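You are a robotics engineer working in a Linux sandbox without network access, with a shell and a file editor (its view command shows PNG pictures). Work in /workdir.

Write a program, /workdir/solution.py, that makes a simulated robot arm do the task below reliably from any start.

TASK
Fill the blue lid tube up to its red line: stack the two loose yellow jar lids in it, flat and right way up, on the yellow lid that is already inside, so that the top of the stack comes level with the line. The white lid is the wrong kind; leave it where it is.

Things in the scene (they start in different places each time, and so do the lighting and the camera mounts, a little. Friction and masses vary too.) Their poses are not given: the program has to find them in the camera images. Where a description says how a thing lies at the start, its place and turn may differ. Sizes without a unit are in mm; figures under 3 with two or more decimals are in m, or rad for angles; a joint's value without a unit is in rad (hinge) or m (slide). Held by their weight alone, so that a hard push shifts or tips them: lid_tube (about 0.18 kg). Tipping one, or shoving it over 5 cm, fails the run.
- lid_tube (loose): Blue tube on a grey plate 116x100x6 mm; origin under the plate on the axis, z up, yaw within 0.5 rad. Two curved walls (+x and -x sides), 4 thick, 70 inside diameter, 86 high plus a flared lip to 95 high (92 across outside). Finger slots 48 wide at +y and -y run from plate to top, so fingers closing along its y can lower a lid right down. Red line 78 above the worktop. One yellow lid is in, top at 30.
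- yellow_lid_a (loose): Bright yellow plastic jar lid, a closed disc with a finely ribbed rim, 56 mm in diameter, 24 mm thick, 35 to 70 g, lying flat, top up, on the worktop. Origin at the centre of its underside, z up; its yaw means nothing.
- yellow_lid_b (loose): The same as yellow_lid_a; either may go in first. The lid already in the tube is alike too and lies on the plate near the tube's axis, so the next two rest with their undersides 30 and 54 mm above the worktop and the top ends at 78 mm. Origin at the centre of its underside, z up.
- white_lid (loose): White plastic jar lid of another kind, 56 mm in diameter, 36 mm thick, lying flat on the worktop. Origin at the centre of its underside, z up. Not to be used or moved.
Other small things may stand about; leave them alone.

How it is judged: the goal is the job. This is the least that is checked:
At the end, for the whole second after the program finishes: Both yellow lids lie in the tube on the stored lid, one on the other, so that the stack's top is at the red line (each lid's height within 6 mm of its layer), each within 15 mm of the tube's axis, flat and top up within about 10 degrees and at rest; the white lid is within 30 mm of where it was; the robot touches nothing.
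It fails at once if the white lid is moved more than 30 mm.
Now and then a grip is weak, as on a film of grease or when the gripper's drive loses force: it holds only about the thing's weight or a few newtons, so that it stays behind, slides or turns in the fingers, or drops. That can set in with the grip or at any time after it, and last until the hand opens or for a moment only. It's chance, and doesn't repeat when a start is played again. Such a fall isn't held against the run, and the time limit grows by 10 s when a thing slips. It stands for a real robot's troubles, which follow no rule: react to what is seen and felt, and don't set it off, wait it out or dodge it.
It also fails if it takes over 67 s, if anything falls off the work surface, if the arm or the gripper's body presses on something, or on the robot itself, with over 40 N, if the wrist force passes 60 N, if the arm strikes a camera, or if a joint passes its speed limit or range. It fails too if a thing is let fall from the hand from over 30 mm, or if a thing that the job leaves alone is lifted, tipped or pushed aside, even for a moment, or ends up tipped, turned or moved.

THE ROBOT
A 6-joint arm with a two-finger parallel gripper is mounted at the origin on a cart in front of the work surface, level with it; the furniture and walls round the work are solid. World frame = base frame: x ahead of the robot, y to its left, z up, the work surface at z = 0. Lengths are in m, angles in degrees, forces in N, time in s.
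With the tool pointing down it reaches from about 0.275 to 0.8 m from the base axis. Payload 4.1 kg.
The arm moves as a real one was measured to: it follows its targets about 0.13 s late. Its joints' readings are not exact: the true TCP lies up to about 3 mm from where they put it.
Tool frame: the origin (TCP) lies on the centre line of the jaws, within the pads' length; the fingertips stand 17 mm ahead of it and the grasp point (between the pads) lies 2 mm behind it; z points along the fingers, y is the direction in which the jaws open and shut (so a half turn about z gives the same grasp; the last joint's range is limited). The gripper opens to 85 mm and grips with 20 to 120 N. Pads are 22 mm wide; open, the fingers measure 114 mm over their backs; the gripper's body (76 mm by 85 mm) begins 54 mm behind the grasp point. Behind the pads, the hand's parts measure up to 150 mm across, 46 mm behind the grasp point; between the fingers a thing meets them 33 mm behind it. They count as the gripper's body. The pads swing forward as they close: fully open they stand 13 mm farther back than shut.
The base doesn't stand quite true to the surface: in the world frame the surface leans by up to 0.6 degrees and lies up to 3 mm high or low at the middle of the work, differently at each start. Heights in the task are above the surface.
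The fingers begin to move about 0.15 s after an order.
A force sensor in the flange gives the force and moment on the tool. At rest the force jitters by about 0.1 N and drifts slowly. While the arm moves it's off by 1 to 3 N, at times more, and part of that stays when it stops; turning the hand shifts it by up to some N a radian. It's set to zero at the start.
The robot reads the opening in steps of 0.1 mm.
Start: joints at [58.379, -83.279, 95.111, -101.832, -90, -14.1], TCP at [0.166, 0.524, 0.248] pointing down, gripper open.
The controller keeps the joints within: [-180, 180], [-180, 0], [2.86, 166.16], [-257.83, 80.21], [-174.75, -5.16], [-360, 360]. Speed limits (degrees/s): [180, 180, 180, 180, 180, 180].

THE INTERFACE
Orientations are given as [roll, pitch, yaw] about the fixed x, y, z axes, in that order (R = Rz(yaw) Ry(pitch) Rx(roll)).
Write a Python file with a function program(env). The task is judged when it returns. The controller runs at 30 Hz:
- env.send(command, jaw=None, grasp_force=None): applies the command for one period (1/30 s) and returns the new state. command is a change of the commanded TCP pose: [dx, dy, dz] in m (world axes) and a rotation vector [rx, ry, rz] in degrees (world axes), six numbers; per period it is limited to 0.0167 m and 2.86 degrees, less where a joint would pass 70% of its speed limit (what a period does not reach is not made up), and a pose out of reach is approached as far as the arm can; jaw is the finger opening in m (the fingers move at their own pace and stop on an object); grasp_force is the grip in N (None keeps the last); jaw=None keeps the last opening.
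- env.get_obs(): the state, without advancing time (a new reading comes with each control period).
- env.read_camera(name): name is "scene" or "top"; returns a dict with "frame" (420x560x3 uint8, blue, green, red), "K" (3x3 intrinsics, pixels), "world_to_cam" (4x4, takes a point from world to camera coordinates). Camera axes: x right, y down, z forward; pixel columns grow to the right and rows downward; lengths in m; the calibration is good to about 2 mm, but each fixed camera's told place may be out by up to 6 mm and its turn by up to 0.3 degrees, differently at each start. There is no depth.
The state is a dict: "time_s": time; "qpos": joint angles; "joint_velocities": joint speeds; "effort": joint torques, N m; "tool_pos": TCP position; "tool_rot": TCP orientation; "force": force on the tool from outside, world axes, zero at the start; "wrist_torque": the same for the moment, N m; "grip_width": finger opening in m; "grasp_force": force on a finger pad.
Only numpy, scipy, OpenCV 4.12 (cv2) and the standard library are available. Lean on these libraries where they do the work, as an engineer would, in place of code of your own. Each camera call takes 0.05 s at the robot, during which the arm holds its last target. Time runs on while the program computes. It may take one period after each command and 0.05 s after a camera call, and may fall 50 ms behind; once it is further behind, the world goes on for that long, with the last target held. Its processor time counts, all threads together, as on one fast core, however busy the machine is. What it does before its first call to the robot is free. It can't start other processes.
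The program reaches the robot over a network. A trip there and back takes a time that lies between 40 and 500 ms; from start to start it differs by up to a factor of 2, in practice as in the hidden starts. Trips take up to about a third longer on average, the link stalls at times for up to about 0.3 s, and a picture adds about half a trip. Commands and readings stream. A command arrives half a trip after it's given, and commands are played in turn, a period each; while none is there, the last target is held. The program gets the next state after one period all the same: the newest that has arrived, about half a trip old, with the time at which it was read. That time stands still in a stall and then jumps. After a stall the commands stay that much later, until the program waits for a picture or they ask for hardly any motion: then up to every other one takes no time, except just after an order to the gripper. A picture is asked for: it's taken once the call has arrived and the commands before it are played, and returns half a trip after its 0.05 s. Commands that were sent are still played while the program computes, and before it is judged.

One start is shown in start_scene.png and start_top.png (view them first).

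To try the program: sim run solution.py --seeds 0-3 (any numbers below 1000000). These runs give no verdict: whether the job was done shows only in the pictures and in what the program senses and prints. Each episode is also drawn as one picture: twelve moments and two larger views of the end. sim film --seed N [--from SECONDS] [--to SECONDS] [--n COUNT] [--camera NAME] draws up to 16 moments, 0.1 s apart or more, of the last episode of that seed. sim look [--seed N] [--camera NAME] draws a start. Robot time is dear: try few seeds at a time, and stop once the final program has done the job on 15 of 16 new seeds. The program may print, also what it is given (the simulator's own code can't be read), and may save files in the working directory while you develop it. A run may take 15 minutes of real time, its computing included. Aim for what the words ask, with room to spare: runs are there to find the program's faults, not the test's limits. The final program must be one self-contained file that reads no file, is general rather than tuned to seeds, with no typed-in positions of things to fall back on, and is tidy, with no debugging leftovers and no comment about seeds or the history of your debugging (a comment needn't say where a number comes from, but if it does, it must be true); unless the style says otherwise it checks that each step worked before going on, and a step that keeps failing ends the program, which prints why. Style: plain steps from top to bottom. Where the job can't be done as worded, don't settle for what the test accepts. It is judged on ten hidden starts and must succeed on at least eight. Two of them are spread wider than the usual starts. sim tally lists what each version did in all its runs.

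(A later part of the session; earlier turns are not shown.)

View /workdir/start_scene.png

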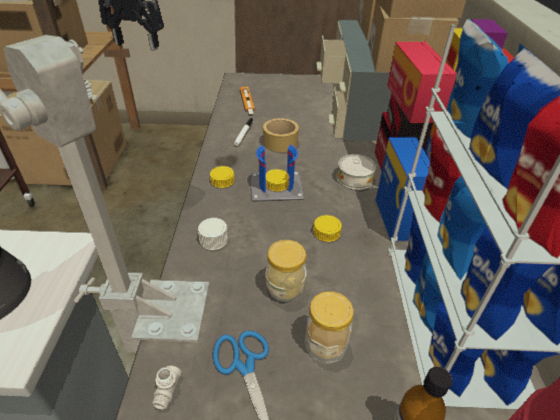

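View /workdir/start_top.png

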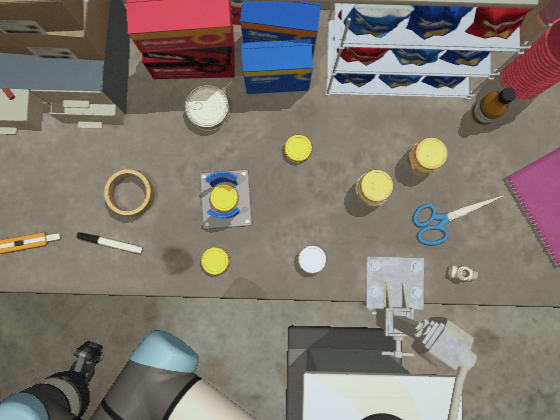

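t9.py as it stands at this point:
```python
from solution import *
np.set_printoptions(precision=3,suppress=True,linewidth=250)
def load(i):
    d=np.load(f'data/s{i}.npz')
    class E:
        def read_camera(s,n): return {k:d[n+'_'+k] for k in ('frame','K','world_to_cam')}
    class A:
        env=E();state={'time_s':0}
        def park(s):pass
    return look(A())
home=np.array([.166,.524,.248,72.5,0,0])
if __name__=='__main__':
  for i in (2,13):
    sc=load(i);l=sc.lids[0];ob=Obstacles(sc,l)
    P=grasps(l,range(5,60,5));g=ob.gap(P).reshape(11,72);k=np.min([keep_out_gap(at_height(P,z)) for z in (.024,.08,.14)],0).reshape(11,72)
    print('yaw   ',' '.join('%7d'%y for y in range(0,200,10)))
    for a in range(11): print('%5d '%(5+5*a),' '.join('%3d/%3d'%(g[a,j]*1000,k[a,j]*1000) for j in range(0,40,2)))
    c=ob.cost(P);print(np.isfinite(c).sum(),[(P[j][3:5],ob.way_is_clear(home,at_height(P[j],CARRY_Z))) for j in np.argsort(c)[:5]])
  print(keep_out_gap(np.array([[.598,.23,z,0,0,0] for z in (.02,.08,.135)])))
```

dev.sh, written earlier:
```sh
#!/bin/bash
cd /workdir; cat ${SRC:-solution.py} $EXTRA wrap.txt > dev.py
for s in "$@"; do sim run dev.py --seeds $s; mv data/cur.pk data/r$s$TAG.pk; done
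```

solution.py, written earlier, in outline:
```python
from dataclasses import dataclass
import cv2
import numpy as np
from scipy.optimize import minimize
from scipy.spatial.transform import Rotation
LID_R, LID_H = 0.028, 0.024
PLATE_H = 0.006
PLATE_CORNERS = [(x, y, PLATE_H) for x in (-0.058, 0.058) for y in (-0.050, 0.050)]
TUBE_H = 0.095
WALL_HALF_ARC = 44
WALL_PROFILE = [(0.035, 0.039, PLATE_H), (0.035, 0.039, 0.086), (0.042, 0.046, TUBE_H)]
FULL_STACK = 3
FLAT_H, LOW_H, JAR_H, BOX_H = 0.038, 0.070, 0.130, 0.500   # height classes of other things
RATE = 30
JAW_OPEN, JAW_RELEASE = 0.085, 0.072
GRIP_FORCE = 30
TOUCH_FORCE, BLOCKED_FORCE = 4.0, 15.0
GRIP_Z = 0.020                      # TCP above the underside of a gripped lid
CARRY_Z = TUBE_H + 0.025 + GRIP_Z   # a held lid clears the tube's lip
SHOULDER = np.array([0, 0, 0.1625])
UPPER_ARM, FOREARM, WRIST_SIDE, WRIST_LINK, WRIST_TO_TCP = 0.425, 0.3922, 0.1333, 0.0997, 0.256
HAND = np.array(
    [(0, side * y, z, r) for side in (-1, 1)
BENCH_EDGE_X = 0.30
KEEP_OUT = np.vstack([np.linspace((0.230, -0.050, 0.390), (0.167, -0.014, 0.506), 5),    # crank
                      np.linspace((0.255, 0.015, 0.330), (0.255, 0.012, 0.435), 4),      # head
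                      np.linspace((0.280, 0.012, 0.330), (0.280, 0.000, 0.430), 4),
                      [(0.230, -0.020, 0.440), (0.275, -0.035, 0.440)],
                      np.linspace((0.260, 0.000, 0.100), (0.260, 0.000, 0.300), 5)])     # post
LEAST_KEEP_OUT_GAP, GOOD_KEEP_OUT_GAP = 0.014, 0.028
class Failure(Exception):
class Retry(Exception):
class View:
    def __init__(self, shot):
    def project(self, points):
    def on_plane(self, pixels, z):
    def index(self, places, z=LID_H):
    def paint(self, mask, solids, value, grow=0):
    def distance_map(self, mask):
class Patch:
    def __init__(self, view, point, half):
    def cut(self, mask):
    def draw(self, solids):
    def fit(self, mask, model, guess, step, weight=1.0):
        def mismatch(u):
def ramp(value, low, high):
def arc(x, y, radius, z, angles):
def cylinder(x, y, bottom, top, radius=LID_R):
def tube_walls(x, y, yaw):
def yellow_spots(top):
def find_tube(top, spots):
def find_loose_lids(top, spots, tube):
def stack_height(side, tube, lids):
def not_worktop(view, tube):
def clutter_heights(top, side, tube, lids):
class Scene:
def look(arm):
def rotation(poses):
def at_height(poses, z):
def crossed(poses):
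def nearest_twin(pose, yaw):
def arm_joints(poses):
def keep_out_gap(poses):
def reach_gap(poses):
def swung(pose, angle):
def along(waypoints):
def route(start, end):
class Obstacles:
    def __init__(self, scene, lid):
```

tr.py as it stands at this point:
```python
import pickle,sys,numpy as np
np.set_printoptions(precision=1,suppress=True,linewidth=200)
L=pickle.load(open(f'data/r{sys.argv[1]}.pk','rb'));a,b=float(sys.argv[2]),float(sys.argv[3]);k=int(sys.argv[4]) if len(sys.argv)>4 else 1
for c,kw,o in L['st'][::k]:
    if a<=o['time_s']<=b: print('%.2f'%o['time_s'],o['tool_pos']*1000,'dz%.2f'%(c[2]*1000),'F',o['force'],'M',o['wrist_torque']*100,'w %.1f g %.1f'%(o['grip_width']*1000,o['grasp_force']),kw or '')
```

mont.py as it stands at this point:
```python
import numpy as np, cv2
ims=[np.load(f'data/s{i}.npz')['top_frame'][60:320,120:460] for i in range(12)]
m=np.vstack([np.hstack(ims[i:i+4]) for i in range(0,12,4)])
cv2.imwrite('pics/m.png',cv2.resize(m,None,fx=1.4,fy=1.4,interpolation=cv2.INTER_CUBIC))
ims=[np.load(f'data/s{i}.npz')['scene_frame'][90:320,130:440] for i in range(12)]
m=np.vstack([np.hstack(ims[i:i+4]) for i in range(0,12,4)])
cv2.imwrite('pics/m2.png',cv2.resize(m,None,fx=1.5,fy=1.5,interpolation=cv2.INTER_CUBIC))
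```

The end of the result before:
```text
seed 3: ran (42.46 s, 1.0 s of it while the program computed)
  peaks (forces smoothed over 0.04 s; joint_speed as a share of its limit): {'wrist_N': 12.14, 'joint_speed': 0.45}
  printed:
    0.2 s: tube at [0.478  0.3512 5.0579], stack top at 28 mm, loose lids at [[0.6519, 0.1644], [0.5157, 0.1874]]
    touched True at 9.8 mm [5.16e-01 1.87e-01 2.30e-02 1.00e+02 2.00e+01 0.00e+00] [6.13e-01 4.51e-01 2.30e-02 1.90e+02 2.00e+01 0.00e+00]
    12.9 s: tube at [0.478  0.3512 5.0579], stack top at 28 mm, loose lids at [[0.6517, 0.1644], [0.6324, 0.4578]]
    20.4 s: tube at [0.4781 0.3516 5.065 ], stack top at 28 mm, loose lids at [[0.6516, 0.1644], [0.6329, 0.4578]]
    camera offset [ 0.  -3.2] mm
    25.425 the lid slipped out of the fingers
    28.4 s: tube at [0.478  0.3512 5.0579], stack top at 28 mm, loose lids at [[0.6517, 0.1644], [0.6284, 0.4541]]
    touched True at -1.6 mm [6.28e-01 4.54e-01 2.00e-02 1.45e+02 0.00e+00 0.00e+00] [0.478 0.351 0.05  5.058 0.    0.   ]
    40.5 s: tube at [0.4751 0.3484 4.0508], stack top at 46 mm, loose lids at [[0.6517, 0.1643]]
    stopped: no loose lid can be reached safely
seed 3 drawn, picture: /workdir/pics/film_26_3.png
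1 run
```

```bash
cd /workdir; cat > cams.py <<'E'
import pickle,sys,numpy as np,cv2
L=pickle.load(open(f'data/r{sys.argv[1]}.pk','rb'));T=[]
for n,t,r in L['cam']:
    f=r['frame'][70:260,180:400] if n=='scene' else r['frame'][80:320,120:398]
    f=cv2.resize(f,(480,414),interpolation=cv2.INTER_CUBIC);cv2.putText(f,'%s %.1f'%(n,t),(5,20),0,.7,(0,255,255),2);T.append(f)
while len(T)%4:T.append(0*T[0])
cv2.imwrite('pics/m.png',np.vstack([np.hstack(T[i:i+4]) for i in range(0,len(T),4)]))
E
python3 cams.py 3; python3 tr.py 3 15.5 18 2 | cut -c1-130;python3 tr.py 3 22.5 25.5 2 | cut -c1-130
```

View /workdir/pics/m.png

```text
15.55 [633.2 454.8  81. ] dz-5.40 F [ 0.4 -2.2 -1.8] M [-2.5  2.2 -1.4] w 85.0 g 0.0 
15.61 [633.1 454.8  65.9] dz-2.44 F [-0.5 -1.9 -1.7] M [-2.3  1.3 -0.4] w 85.0 g 0.0 
15.68 [632.9 454.7  50.9] dz0.00 F [ 0.3 -1.7 -1.7] M [-3.8  1.8 -0.8] w 85.0 g 0.0 
15.74 [632.7 454.6  40.2] dz0.00 F [-0.2 -2.2 -2.1] M [-2.8  1.4 -1. ] w 85.0 g 0.0 
15.82 [632.7 454.5  34.2] dz0.00 F [-1.8 -2.7 -1.2] M [-4.5  1.2 -0.9] w 85.0 g 0.0 
15.88 [632.7 454.6  32.6] dz0.00 F [-1.6 -2.6 -0.9] M [-3.1  2.4 -1.8] w 85.0 g 0.0 
15.95 [632.8 454.6  32.1] dz-1.00 F [-1.3 -2.5  0.1] M [-3.1  2.  -1.2] w 85.0 g 0.0 
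16.02 [632.9 454.7  31.9] dz-0.08 F [-1.7 -3.  -0.1] M [-3.5  0.9 -0.8] w 85.0 g 0.0 
16.08 [633.  454.7  31. ] dz-0.34 F [-1.5 -2.2 -1.8] M [-2.   0.7 -0.7] w 85.0 g 0.0 
16.15 [632.9 454.7  29.8] dz-0.66 F [-1.5 -2.5 -0.5] M [-3.5  2.6 -1.1] w 85.0 g 0.0 
16.22 [632.9 454.7  29. ] dz-0.43 F [-1.4 -2.5  0.6] M [-3.3  2.2 -1.1] w 85.0 g 0.0 
16.27 [632.9 454.7  28.3] dz-0.41 F [-1.2 -2.4  0.3] M [-2.8  2.  -0.6] w 85.0 g 0.0 
16.34 [632.9 454.7  27.3] dz-0.62 F [-1.1 -2.7 -0.6] M [-3.8  1.4 -0.1] w 85.0 g 0.0 
16.41 [632.9 454.7  26.4] dz-0.59 F [-2.1 -2.9  0. ] M [-3.9  2.2 -1.4] w 85.0 g 0.0 
16.48 [632.9 454.7  25.4] dz-0.43 F [-1.2 -2.4 -0.6] M [-1.9  3.  -1. ] w 85.0 g 0.0 
16.54 [632.9 454.7  24.6] dz-0.35 F [-1.8 -2.4 -0.4] M [-1.7  1.4 -0.9] w 85.0 g 0.0 
16.61 [632.9 454.7  23.7] dz-0.47 F [-1.5 -1.7 -0.5] M [-2.   2.3 -1.9] w 85.0 g 0.0 
16.68 [632.9 454.7  22.8] dz-0.45 F [-2.1 -2.6 -0.6] M [-2.2  2.4 -1.8] w 85.0 g 0.0 
16.74 [632.9 454.7  21.9] dz0.00 F [-1.5 -2.9 -0.6] M [-2.8  1.6 -1.8] w 85.0 g 0.0 
16.82 [632.9 454.7  20.9] dz0.00 F [-2.  -2.6 -0.9] M [-2.7  1.4 -0.7] w 85.0 g 0.0 
16.88 [632.9 454.7  20.3] dz0.00 F [-1.8 -2.2 -1.1] M [-2.2  1.8 -1.4] w 85.0 g 0.0 
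16.95 [632.9 454.7  20.1] dz0.00 F [-2.  -1.7 -0.2] M [-2.5  1.2 -1.2] w 85.0 g 0.0 
17.01 [632.9 454.7  20. ] dz0.00 F [-1.8 -1.9  0.1] M [-2.9  1.6 -1.7] w 85.0 g 0.0 
17.08 [632.9 454.7  20. ] dz0.00 F [-1.5 -1.6 -0.3] M [-2.2  1.5 -0.9] w 79.5 g 0.0 
17.14 [632.9 454.7  20. ] dz0.00 F [-1.7 -1.5 -0.6] M [-2.5  2.6 -1.7] w 71.6 g 0.0 
17.22 [632.9 454.7  20. ] dz0.00 F [-1.6 -1.8 -0.1] M [-1.9  1.7 -2. ] w 61.0 g 0.0 
17.27 [633.  454.7  20.3] dz0.00 F [-0.5 -2.6  0.7] M [ 2.5 -8.7 -2. ] w 54.6 g 31.8 
17.35 [633.1 454.8  20.3] dz0.00 F [-1.1 -2.2  2.3] M [ 0.2  4.1 -0.3] w 54.6 g 31.9 
17.41 [633.1 454.8  20.4] dz0.00 F [-1.3 -2.2  2.5] M [ 0.4  3.1 -1.1] w 54.6 g 31.9 
17.48 [633.1 454.8  20.4] dz0.00 F [-1.4 -2.5  2.5] M [-0.   3.6 -0.9] w 54.6 g 31.9 {'jaw': 0.072}
17.55 [633.1 454.8  20.4] dz0.00 F [-1.3 -2.4  2.1] M [-0.3  3.8 -1.3] w 54.6 g 31.9 
17.61 [633.1 454.8  20.4] dz0.00 F [-1.2 -2.4  2.3] M [ 0.1  4.5 -0.5] w 54.6 g 31.9 
17.68 [633.  454.7  20.3] dz0.00 F [-1.2 -2.   0.1] M [-2.3  2.9 -2.3] w 56.1 g 0.8 
17.74 [632.9 454.7  20.1] dz0.00 F [-1.6 -1.4 -0.3] M [-2.9  1.8 -1.1] w 64.1 g 0.0 
17.82 [632.9 454.7  20. ] dz0.82 F [-1.3 -1.8 -0.1] M [-3.1  1.7 -0.7] w 71.8 g 0.0 
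17.88 [632.9 454.7  20. ] dz3.98 F [-0.9 -2.  -0.5] M [-1.8  2.  -0.7] w 71.9 g 0.0 
17.95 [632.8 454.6  20.5] dz6.71 F [-1.5 -1.8 -1.3] M [-1.8  0.6  0.1] w 71.9 g 0.0 
22.56 [607.  458.6 145.9] dz-0.51 F [ 0.  -1.9 -0.9] M [ 7.7 -1.9 -0.7] w 85.0 g 0.0 
22.62 [618.1 456.8 143.3] dz-0.10 F [ 0.3 -2.2 -0.5] M [ 6.6 -1.5 -0.6] w 85.0 g 0.0 
22.68 [625.1 455.7 141.6] dz-2.42 F [-0.1 -3.5  0.8] M [ 5.7 -1.4 -1. ] w 85.0 g 0.0 
22.76 [630.2 454.9 140.3] dz-5.36 F [ 0.8 -1.7 -0.5] M [ 7.  -0.8 -0.9] w 85.0 g 0.0 
22.82 [632.1 454.7 138.3] dz-7.65 F [-1.1 -2.7  0.9] M [ 6.7  5.9 -1.2] w 85.0 g 0.0 
22.88 [632.8 454.7 133.7] dz-9.02 F [-1.2 -2.2  1.2] M [ 7.   7.8 -1.6] w 85.0 g 0.0 
22.95 [633.2 454.8 123.8] dz-9.31 F [-0.3 -3.1  3.4] M [ 6.8  8.  -1. ] w 85.0 g 0.0 
23.02 [633.3 454.8 109.5] dz-8.47 F [ 1.2 -2.2 -0.4] M [ 8.7  9.4 -0.6] w 85.0 g 0.0 
23.09 [633.3 454.8  90.4] dz-6.61 F [-1.4 -1.5 -1.1] M [ 7.4 10.6 -1. ] w 85.0 g 0.0 
23.16 [633.1 454.8  72.7] dz-3.95 F [ 0.5 -3.2 -1.1] M [ 9.7  9.9 -1.4] w 85.0 g 0.0 
23.23 [633.  454.7  56.7] dz-0.81 F [ 0.3 -1.7 -0.6] M [ 9.5 10.7 -0.9] w 85.0 g 0.0 
23.28 [632.8 454.6  45.6] dz0.00 F [ 0.4 -2.4 -1.7] M [ 9.7 10.4 -1.9] w 85.0 g 0.0 
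23.36 [632.6 454.5  36.9] dz0.00 F [ 0.2 -3.1 -1.1] M [ 9.9 10.9 -2. ] w 85.0 g 0.0 
23.43 [632.7 454.5  33.9] dz0.00 F [-0.3 -2.3 -2. ] M [ 9.3 11.1 -2.1] w 85.0 g 0.0 
23.49 [632.8 454.6  33.1] dz-1.00 F [-0.5 -2.  -0.5] M [ 8.3  9.7 -1. ] w 85.0 g 0.0 
23.55 [632.9 454.6  32.9] dz-0.87 F [-0.1 -1.8 -0.5] M [ 8.7 10.9 -1.4] w 85.0 g 0.0 
23.62 [632.9 454.6  32.5] dz-0.14 F [-0.1 -1.9 -0.3] M [ 9.3  8.8 -0.7] w 85.0 g 0.0 
23.69 [632.9 454.6  31.2] dz-0.52 F [-1.2 -2.2 -0.2] M [ 8.3 11.6 -1.1] w 85.0 g 0.0 
23.76 [632.9 454.6  30.2] dz-0.56 F [-0.6 -1.8 -0.3] M [ 8.  10.1 -1.2] w 85.0 g 0.0 
23.82 [632.9 454.6  29.5] dz-0.33 F [-0.7 -1.9  0.6] M [ 7.9 10.2 -1.5] w 85.0 g 0.0 
23.89 [632.9 454.6  28.5] dz-0.35 F [-0.2 -1.3  0.2] M [ 7.6  9.9 -1.1] w 85.0 g 0.0 
23.96 [632.9 454.6  27.5] dz-0.38 F [-0.7 -2.   0.1] M [ 8.4  9.9 -1.1] w 85.0 g 0.0 
24.02 [632.9 454.6  26.8] dz-0.30 F [-0.1 -1.9  0.2] M [ 7.3 10.7 -1.4] w 85.0 g 0.0 
24.09 [632.9 454.6  25.8] dz-0.56 F [-0.3 -2.  -0.3] M [ 8.9  9.3 -0.9] w 85.0 g 0.0 
24.16 [632.9 454.6  24.8] dz-0.47 F [-0.8 -2.6 -0.9] M [ 8.5 10.8 -1.1] w 85.0 g 0.0 
24.23 [632.9 454.6  23.9] dz-0.33 F [-1.5 -2.1 -0.3] M [ 8.3  9.8 -2.1] w 85.0 g 0.0 
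24.29 [632.9 454.6  23. ] dz-0.13 F [-1.3 -1.7 -0.1] M [ 8.5  9.7 -1.9] w 85.0 g 0.0 
24.35 [632.9 454.6  22.2] dz0.00 F [-0.4 -1.5 -0.2] M [ 8.  10.9 -1.6] w 85.0 g 0.0 
24.43 [632.9 454.6  21.3] dz0.00 F [-1.1 -2.  -0.2] M [ 9.2 10.5 -1.3] w 85.0 g 0.0 {'jaw': 0.0, 'grasp_force': 30}
24.49 [632.9 454.6  20.9] dz0.00 F [-0.7 -2.3 -0.1] M [ 8.5  9.2 -1.7] w 85.0 g 0.0 
24.55 [632.9 454.6  20.8] dz0.00 F [-0.6 -2.4 -0.5] M [ 8.8 10.  -1.4] w 85.0 g 0.0 
24.62 [632.9 454.6  20.8] dz0.00 F [-0.4 -2.4 -0.6] M [ 7.9  9.4 -1.3] w 83.6 g 0.0 
24.69 [632.9 454.6  20.8] dz0.00 F [-0.5 -2.1 -0.3] M [ 9.4 10.2 -0.7] w 75.0 g 0.0 
24.76 [632.9 454.6  20.8] dz0.00 F [-0.1 -2.4  1. ] M [ 39.6 -29.2   0. ] w 65.9 g 1.2 
24.82 [633.  454.6  20.9] dz0.00 F [ 0.  -2.2 -0.4] M [14.5  1.7  0.1] w 56.1 g 0.2 
24.88 [633.1 454.7  21.2] dz0.00 F [-0.8 -2.   1.3] M [14.6  3.2 -0.4] w 54.8 g 32.1 
24.96 [633.1 454.7  21.2] dz0.00 F [-0.8 -2.5  2.2] M [ 9.8  9.8 -0.6] w 54.8 g 32.2 
25.02 [633.1 454.7  21.2] dz0.00 F [-1.1 -1.8  2. ] M [ 9.7  9.8 -1.4] w 54.8 g 32.2 
25.09 [633.1 454.7  21.1] dz2.42 F [-0.6 -2.4  1.9] M [10.3  1.9 -1.5] w 54.8 g 32.1 
25.16 [632.9 454.6  21. ] dz5.38 F [-0.6 -2.1 -1.1] M [12.9  4.7 -0.9] w 55.8 g 4.0 
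25.23 [632.7 454.5  22.4] dz7.77 F [ 0.1 -1.9 -3. ] M [14.3  8.5 -1.4] w 55.8 g 3.3 
25.28 [632.6 454.5  27. ] dz9.31 F [ 0.8 -1.8 -2.9] M [ 9.3 13.3 -0.9] w 55.8 g 2.5 
25.36 [632.6 454.5  38.5] dz9.84 F [ 1.3 -2.6 -1.9] M [15.8  1.8 -0.4] w 55.1 g 0.2 
25.43 [632.8 454.5  53.5] dz9.31 F [-1.7 -1.6 -1.1] M [ 9.5 11.1 -2.1] w 45.0 g 0.0 
25.48 [633.  454.6  69. ] dz0.00 F [-0.4 -4.  -0.4] M [10.8  9.9 -1.3] w 36.0 g 0.0
```

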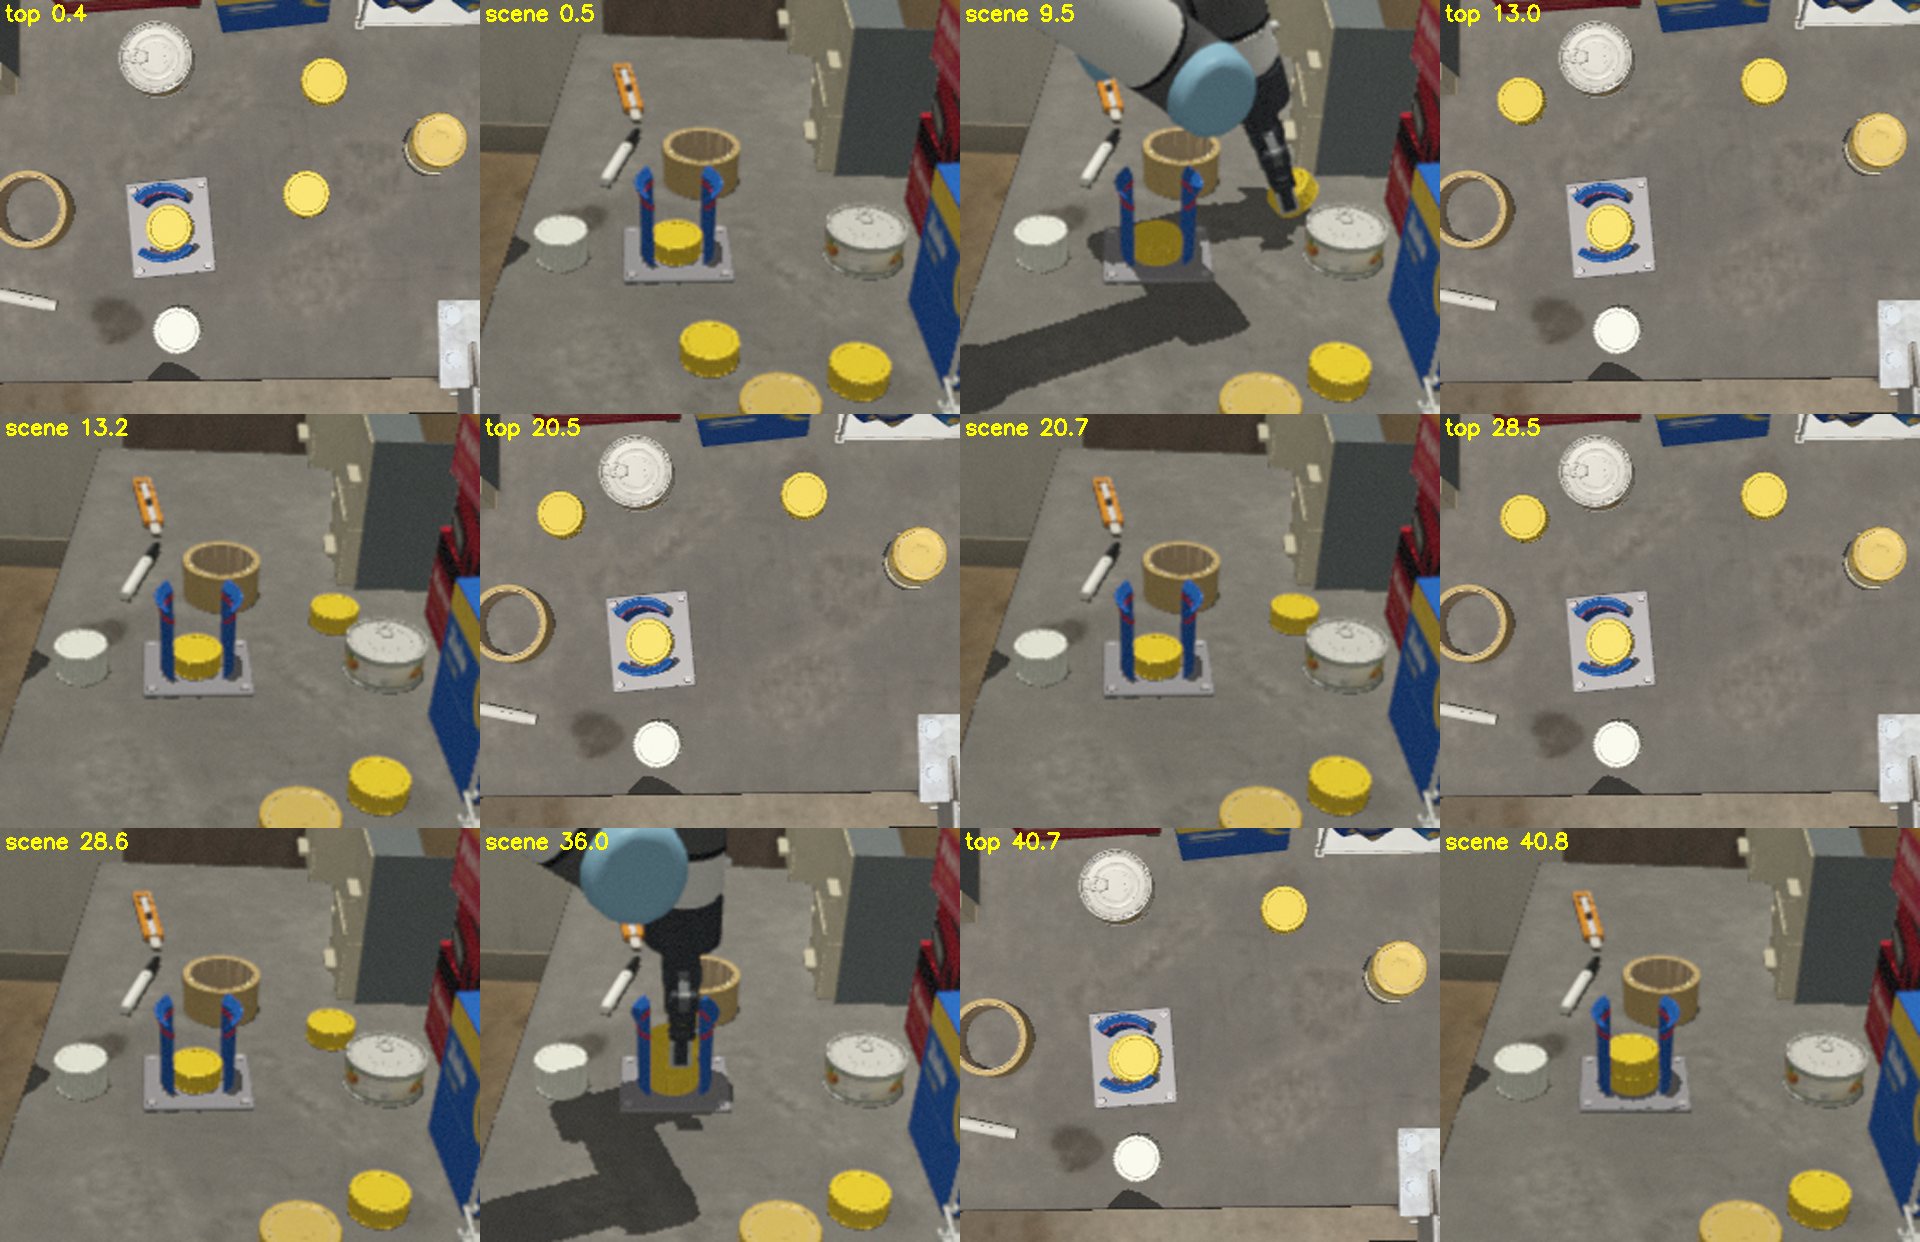

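```bash
cd /workdir; cat > cal.txt <<'E'

def program(env):
    arm = Arm(env)
    env.read_camera("top")
    arm.step(arm.pose, jaw=0.0)
    arm.travel(np.array([.50, .30, .16, 125, 55, 0]), .45); arm.settle()
    env.read_camera("top")
    arm.open(JAW_OPEN); env.read_camera("top")
    print(arm.state['tool_pos'], arm.state['time_s'])
E
EXTRA=cal.txt TAG=c ./dev.sh 0 2 3 11 | grep -v -e peaks -e drawn -e run; python3 - <<'E'
import pickle,cv2,numpy as np
from solution import *
cols=[]
for s in (0,2,3,11):
    L=pickle.load(open(f'data/r{s}c.pk','rb'));c=[]
    for n,t,r in L['cam'][1:]:
        v=View(r);u=v.project([.5,.3,.16]);x,y=u.astype(int)
        c.append(cv2.resize(r['frame'][y-40:y+40,x-50:x+30],None,fx=6,fy=6,interpolation=cv2.INTER_NEAREST))
    cols.append(np.vstack(c))
cv2.imwrite('pics/m.png',np.hstack(cols))
E
```

View /workdir/pics/m.png

```text
seed 0: ran (4.38 s)
  printed:
    [0.49999685 0.30000705 0.16000779] 2.8833
seed 2: ran (4.23 s)
  printed:
    [0.50000915 0.29999909 0.16000671] 2.7667
seed 3: ran (4.31 s)
  printed:
    [0.50000764 0.2999979  0.15999432] 2.825
seed 11: ran (4.32 s)
  printed:
    [0.50000095 0.29999919 0.16000063] 2.8417
```

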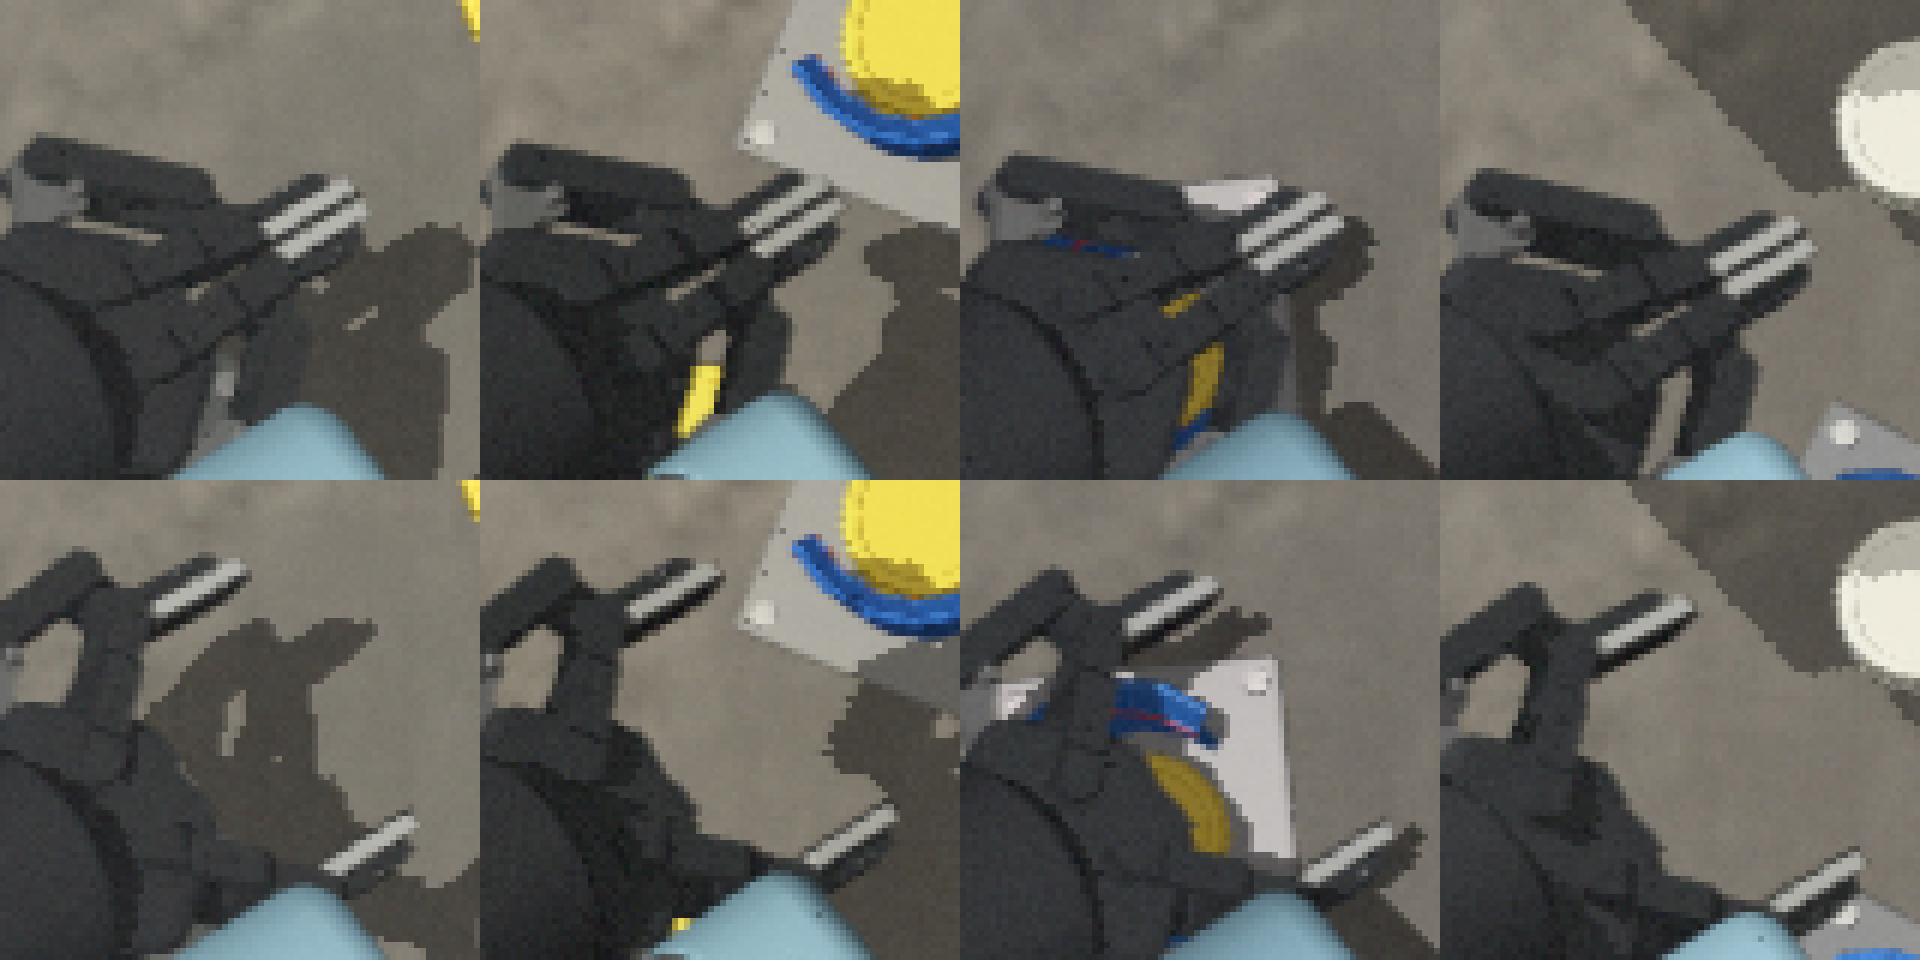

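```bash
cd /workdir; cat > t11.py <<'E'
import pickle
from solution import *
def pad_offset(top,pose,z0=-.0205,y0=.001,y1=.007):
    def face(ys,zs): return pose[:3]+rotation(pose).apply([(up*.011,y,z) for y in ys for z in zs])
    up=np.sign(rotation(pose).apply([1,0,0])[2])
    model=Patch(top,pose[:3],18)
    stripes=model.draw(np.array([face((s*y0,s*y1),(z0,.017)) for s in(-1,1)]))
    hand=model.draw(np.array([face((-.011,.011),(-.032,.014))]))
    seen=Patch(top,pose[:3],30).cut(top.bgr.min(axis=2).astype(np.float32))
    seen,stripes,hand=(cv2.resize(i,None,fx=5,fy=5,interpolation=cv2.INTER_LINEAR) for i in (seen,stripes,hand))
    m=np.nan_to_num(cv2.matchTemplate(seen,stripes,cv2.TM_CCOEFF_NORMED,mask=(hand>.5).astype(np.float32)),posinf=0)
    _,sc,_,c=cv2.minMaxLoc(m)
    px=top.project(pose[:3])+np.array(c)/5-12
    return (pose[:2]-top.on_plane(px,pose[2]))*1000,sc
import time
for kw in ({},dict(y0=.0015,y1=.007),dict(y0=.001,y1=.0065),dict(y0=.0012,y1=.0075)):
  print(kw)
  for s in (0,2,3,11):
    L=pickle.load(open(f'data/r{s}c.pk','rb'));t=time.time()
    print(s,*pad_offset(View(L['cam'][1][2]),np.array([.5,.3,.16,125,55,0]),**kw),time.time()-t)
E
python3 t11.py
cat > t12.py <<'E'
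from t9 import *
for i,l in ((3,(.652,.164)),(13,(.615,.099))):
    sc=load(i);l=np.array(l);sc.lids=[l];ob=Obstacles(sc,l)
    P=grasps(l,range(0,60,5));c=ob.cost(P)
    for lean in range(0,60,5):
        k=np.where(P[:,4]==lean)[0];j=k[np.argmin(c[k])];print(lean,P[j,3],c[j],ob.gap(P[j:j+1]),reach_gap(P[j:j+1]))
    print(plan_shift(sc,l,home))
E
python3 t12.py
```

```text
{}
0 [-5.13265571  0.32658013] 0.9395970106124878 0.025505542755126953
2 [-4.92677846 -2.11818706] 0.9131486415863037 0.020514488220214844
3 [-1.05027568  4.8112585 ] 0.952281653881073 0.019979000091552734
11 [6.90401302 1.20251901] 0.9389774203300476 0.019058704376220703
{'y0': 0.0015, 'y1': 0.007}
0 [-5.13265571  0.32658013] 0.9563682675361633 0.01984858512878418
2 [-5.28924466 -1.7371352 ] 0.932888925075531 0.01872396469116211
3 [-1.41649783  5.18350672] 0.9630444645881653 0.018866539001464844
11 [6.90401302 1.20251901] 0.9550487995147705 0.02019500732421875
{'y0': 0.001, 'y1': 0.0065}
0 [-5.13265571  0.32658013] 0.932698667049408 0.0198519229888916
2 [-4.92677846 -2.11818706] 0.8959804177284241 0.02034926414489746
3 [-1.05027568  4.8112585 ] 0.9470428228378296 0.019507884979248047
11 [6.90401302 1.20251901] 0.928851842880249 0.01846599578857422
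{'y0': 0.0012, 'y1': 0.0075}
0 [-5.13265571  0.32658013] 0.9356878399848938 0.019394636154174805
2 [-4.92677846 -2.11818706] 0.9136287569999695 0.020491600036621094
3 [-1.05027568  4.8112585 ] 0.9482703804969788 0.020289182662963867
11 [6.9077734  0.84093688] 0.9363613724708557 0.018787860870361328
0.0 s: tube at [0.478 0.351 5.058], stack top at 28 mm, loose lids at [[0.6517, 0.1644], [0.5157, 0.1874]]
0 0.0 inf [0.024] [-0.]
5 0.0 inf [-0.001] [0.006]
10 0.0 inf [-0.024] [0.009]
15 0.0 inf [-0.046] [0.002]
20 0.0 inf [-0.046] [-0.008]
25 130.0 0.7899401087490676 [0.017] [0.014]
30 130.0 0.46784581845993073 [0.018] [0.018]
35 130.0 0.2123587145907271 [0.02] [0.022]
40 130.0 0.11379408425974205 [0.02] [0.028]
45 140.0 0.03061324573818547 [0.025] [0.028]
50 145.0 0.010938653665624052 [0.027] [0.029]
55 150.0 0.00703849297259484 [0.031] [0.026]
None
0.0 s: tube at [  0.517   0.339 -13.997], stack top at 30 mm, loose lids at [[0.6146, 0.0988], [0.3757, 0.2934]]
0 0.0 inf [0.032] [-0.006]
5 0.0 inf [0.035] [-0.006]
10 0.0 inf [0.011] [-0.007]
15 0.0 inf [-0.012] [-0.002]
20 0.0 inf [-0.034] [0.009]
25 0.0 inf [-0.046] [-0.003]
30 75.0 0.5586765297870213 [0.023] [0.015]
35 80.0 0.29516201996921154 [0.025] [0.019]
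40 90.0 0.090663177902548 [0.028] [0.023]
45 95.0 0.0371019804547081 [0.025] [0.026]
50 90.0 0.020561228004753136 [0.028] [0.026]
55 90.0 0.0058831968832256006 [0.028] [0.03]
None
```

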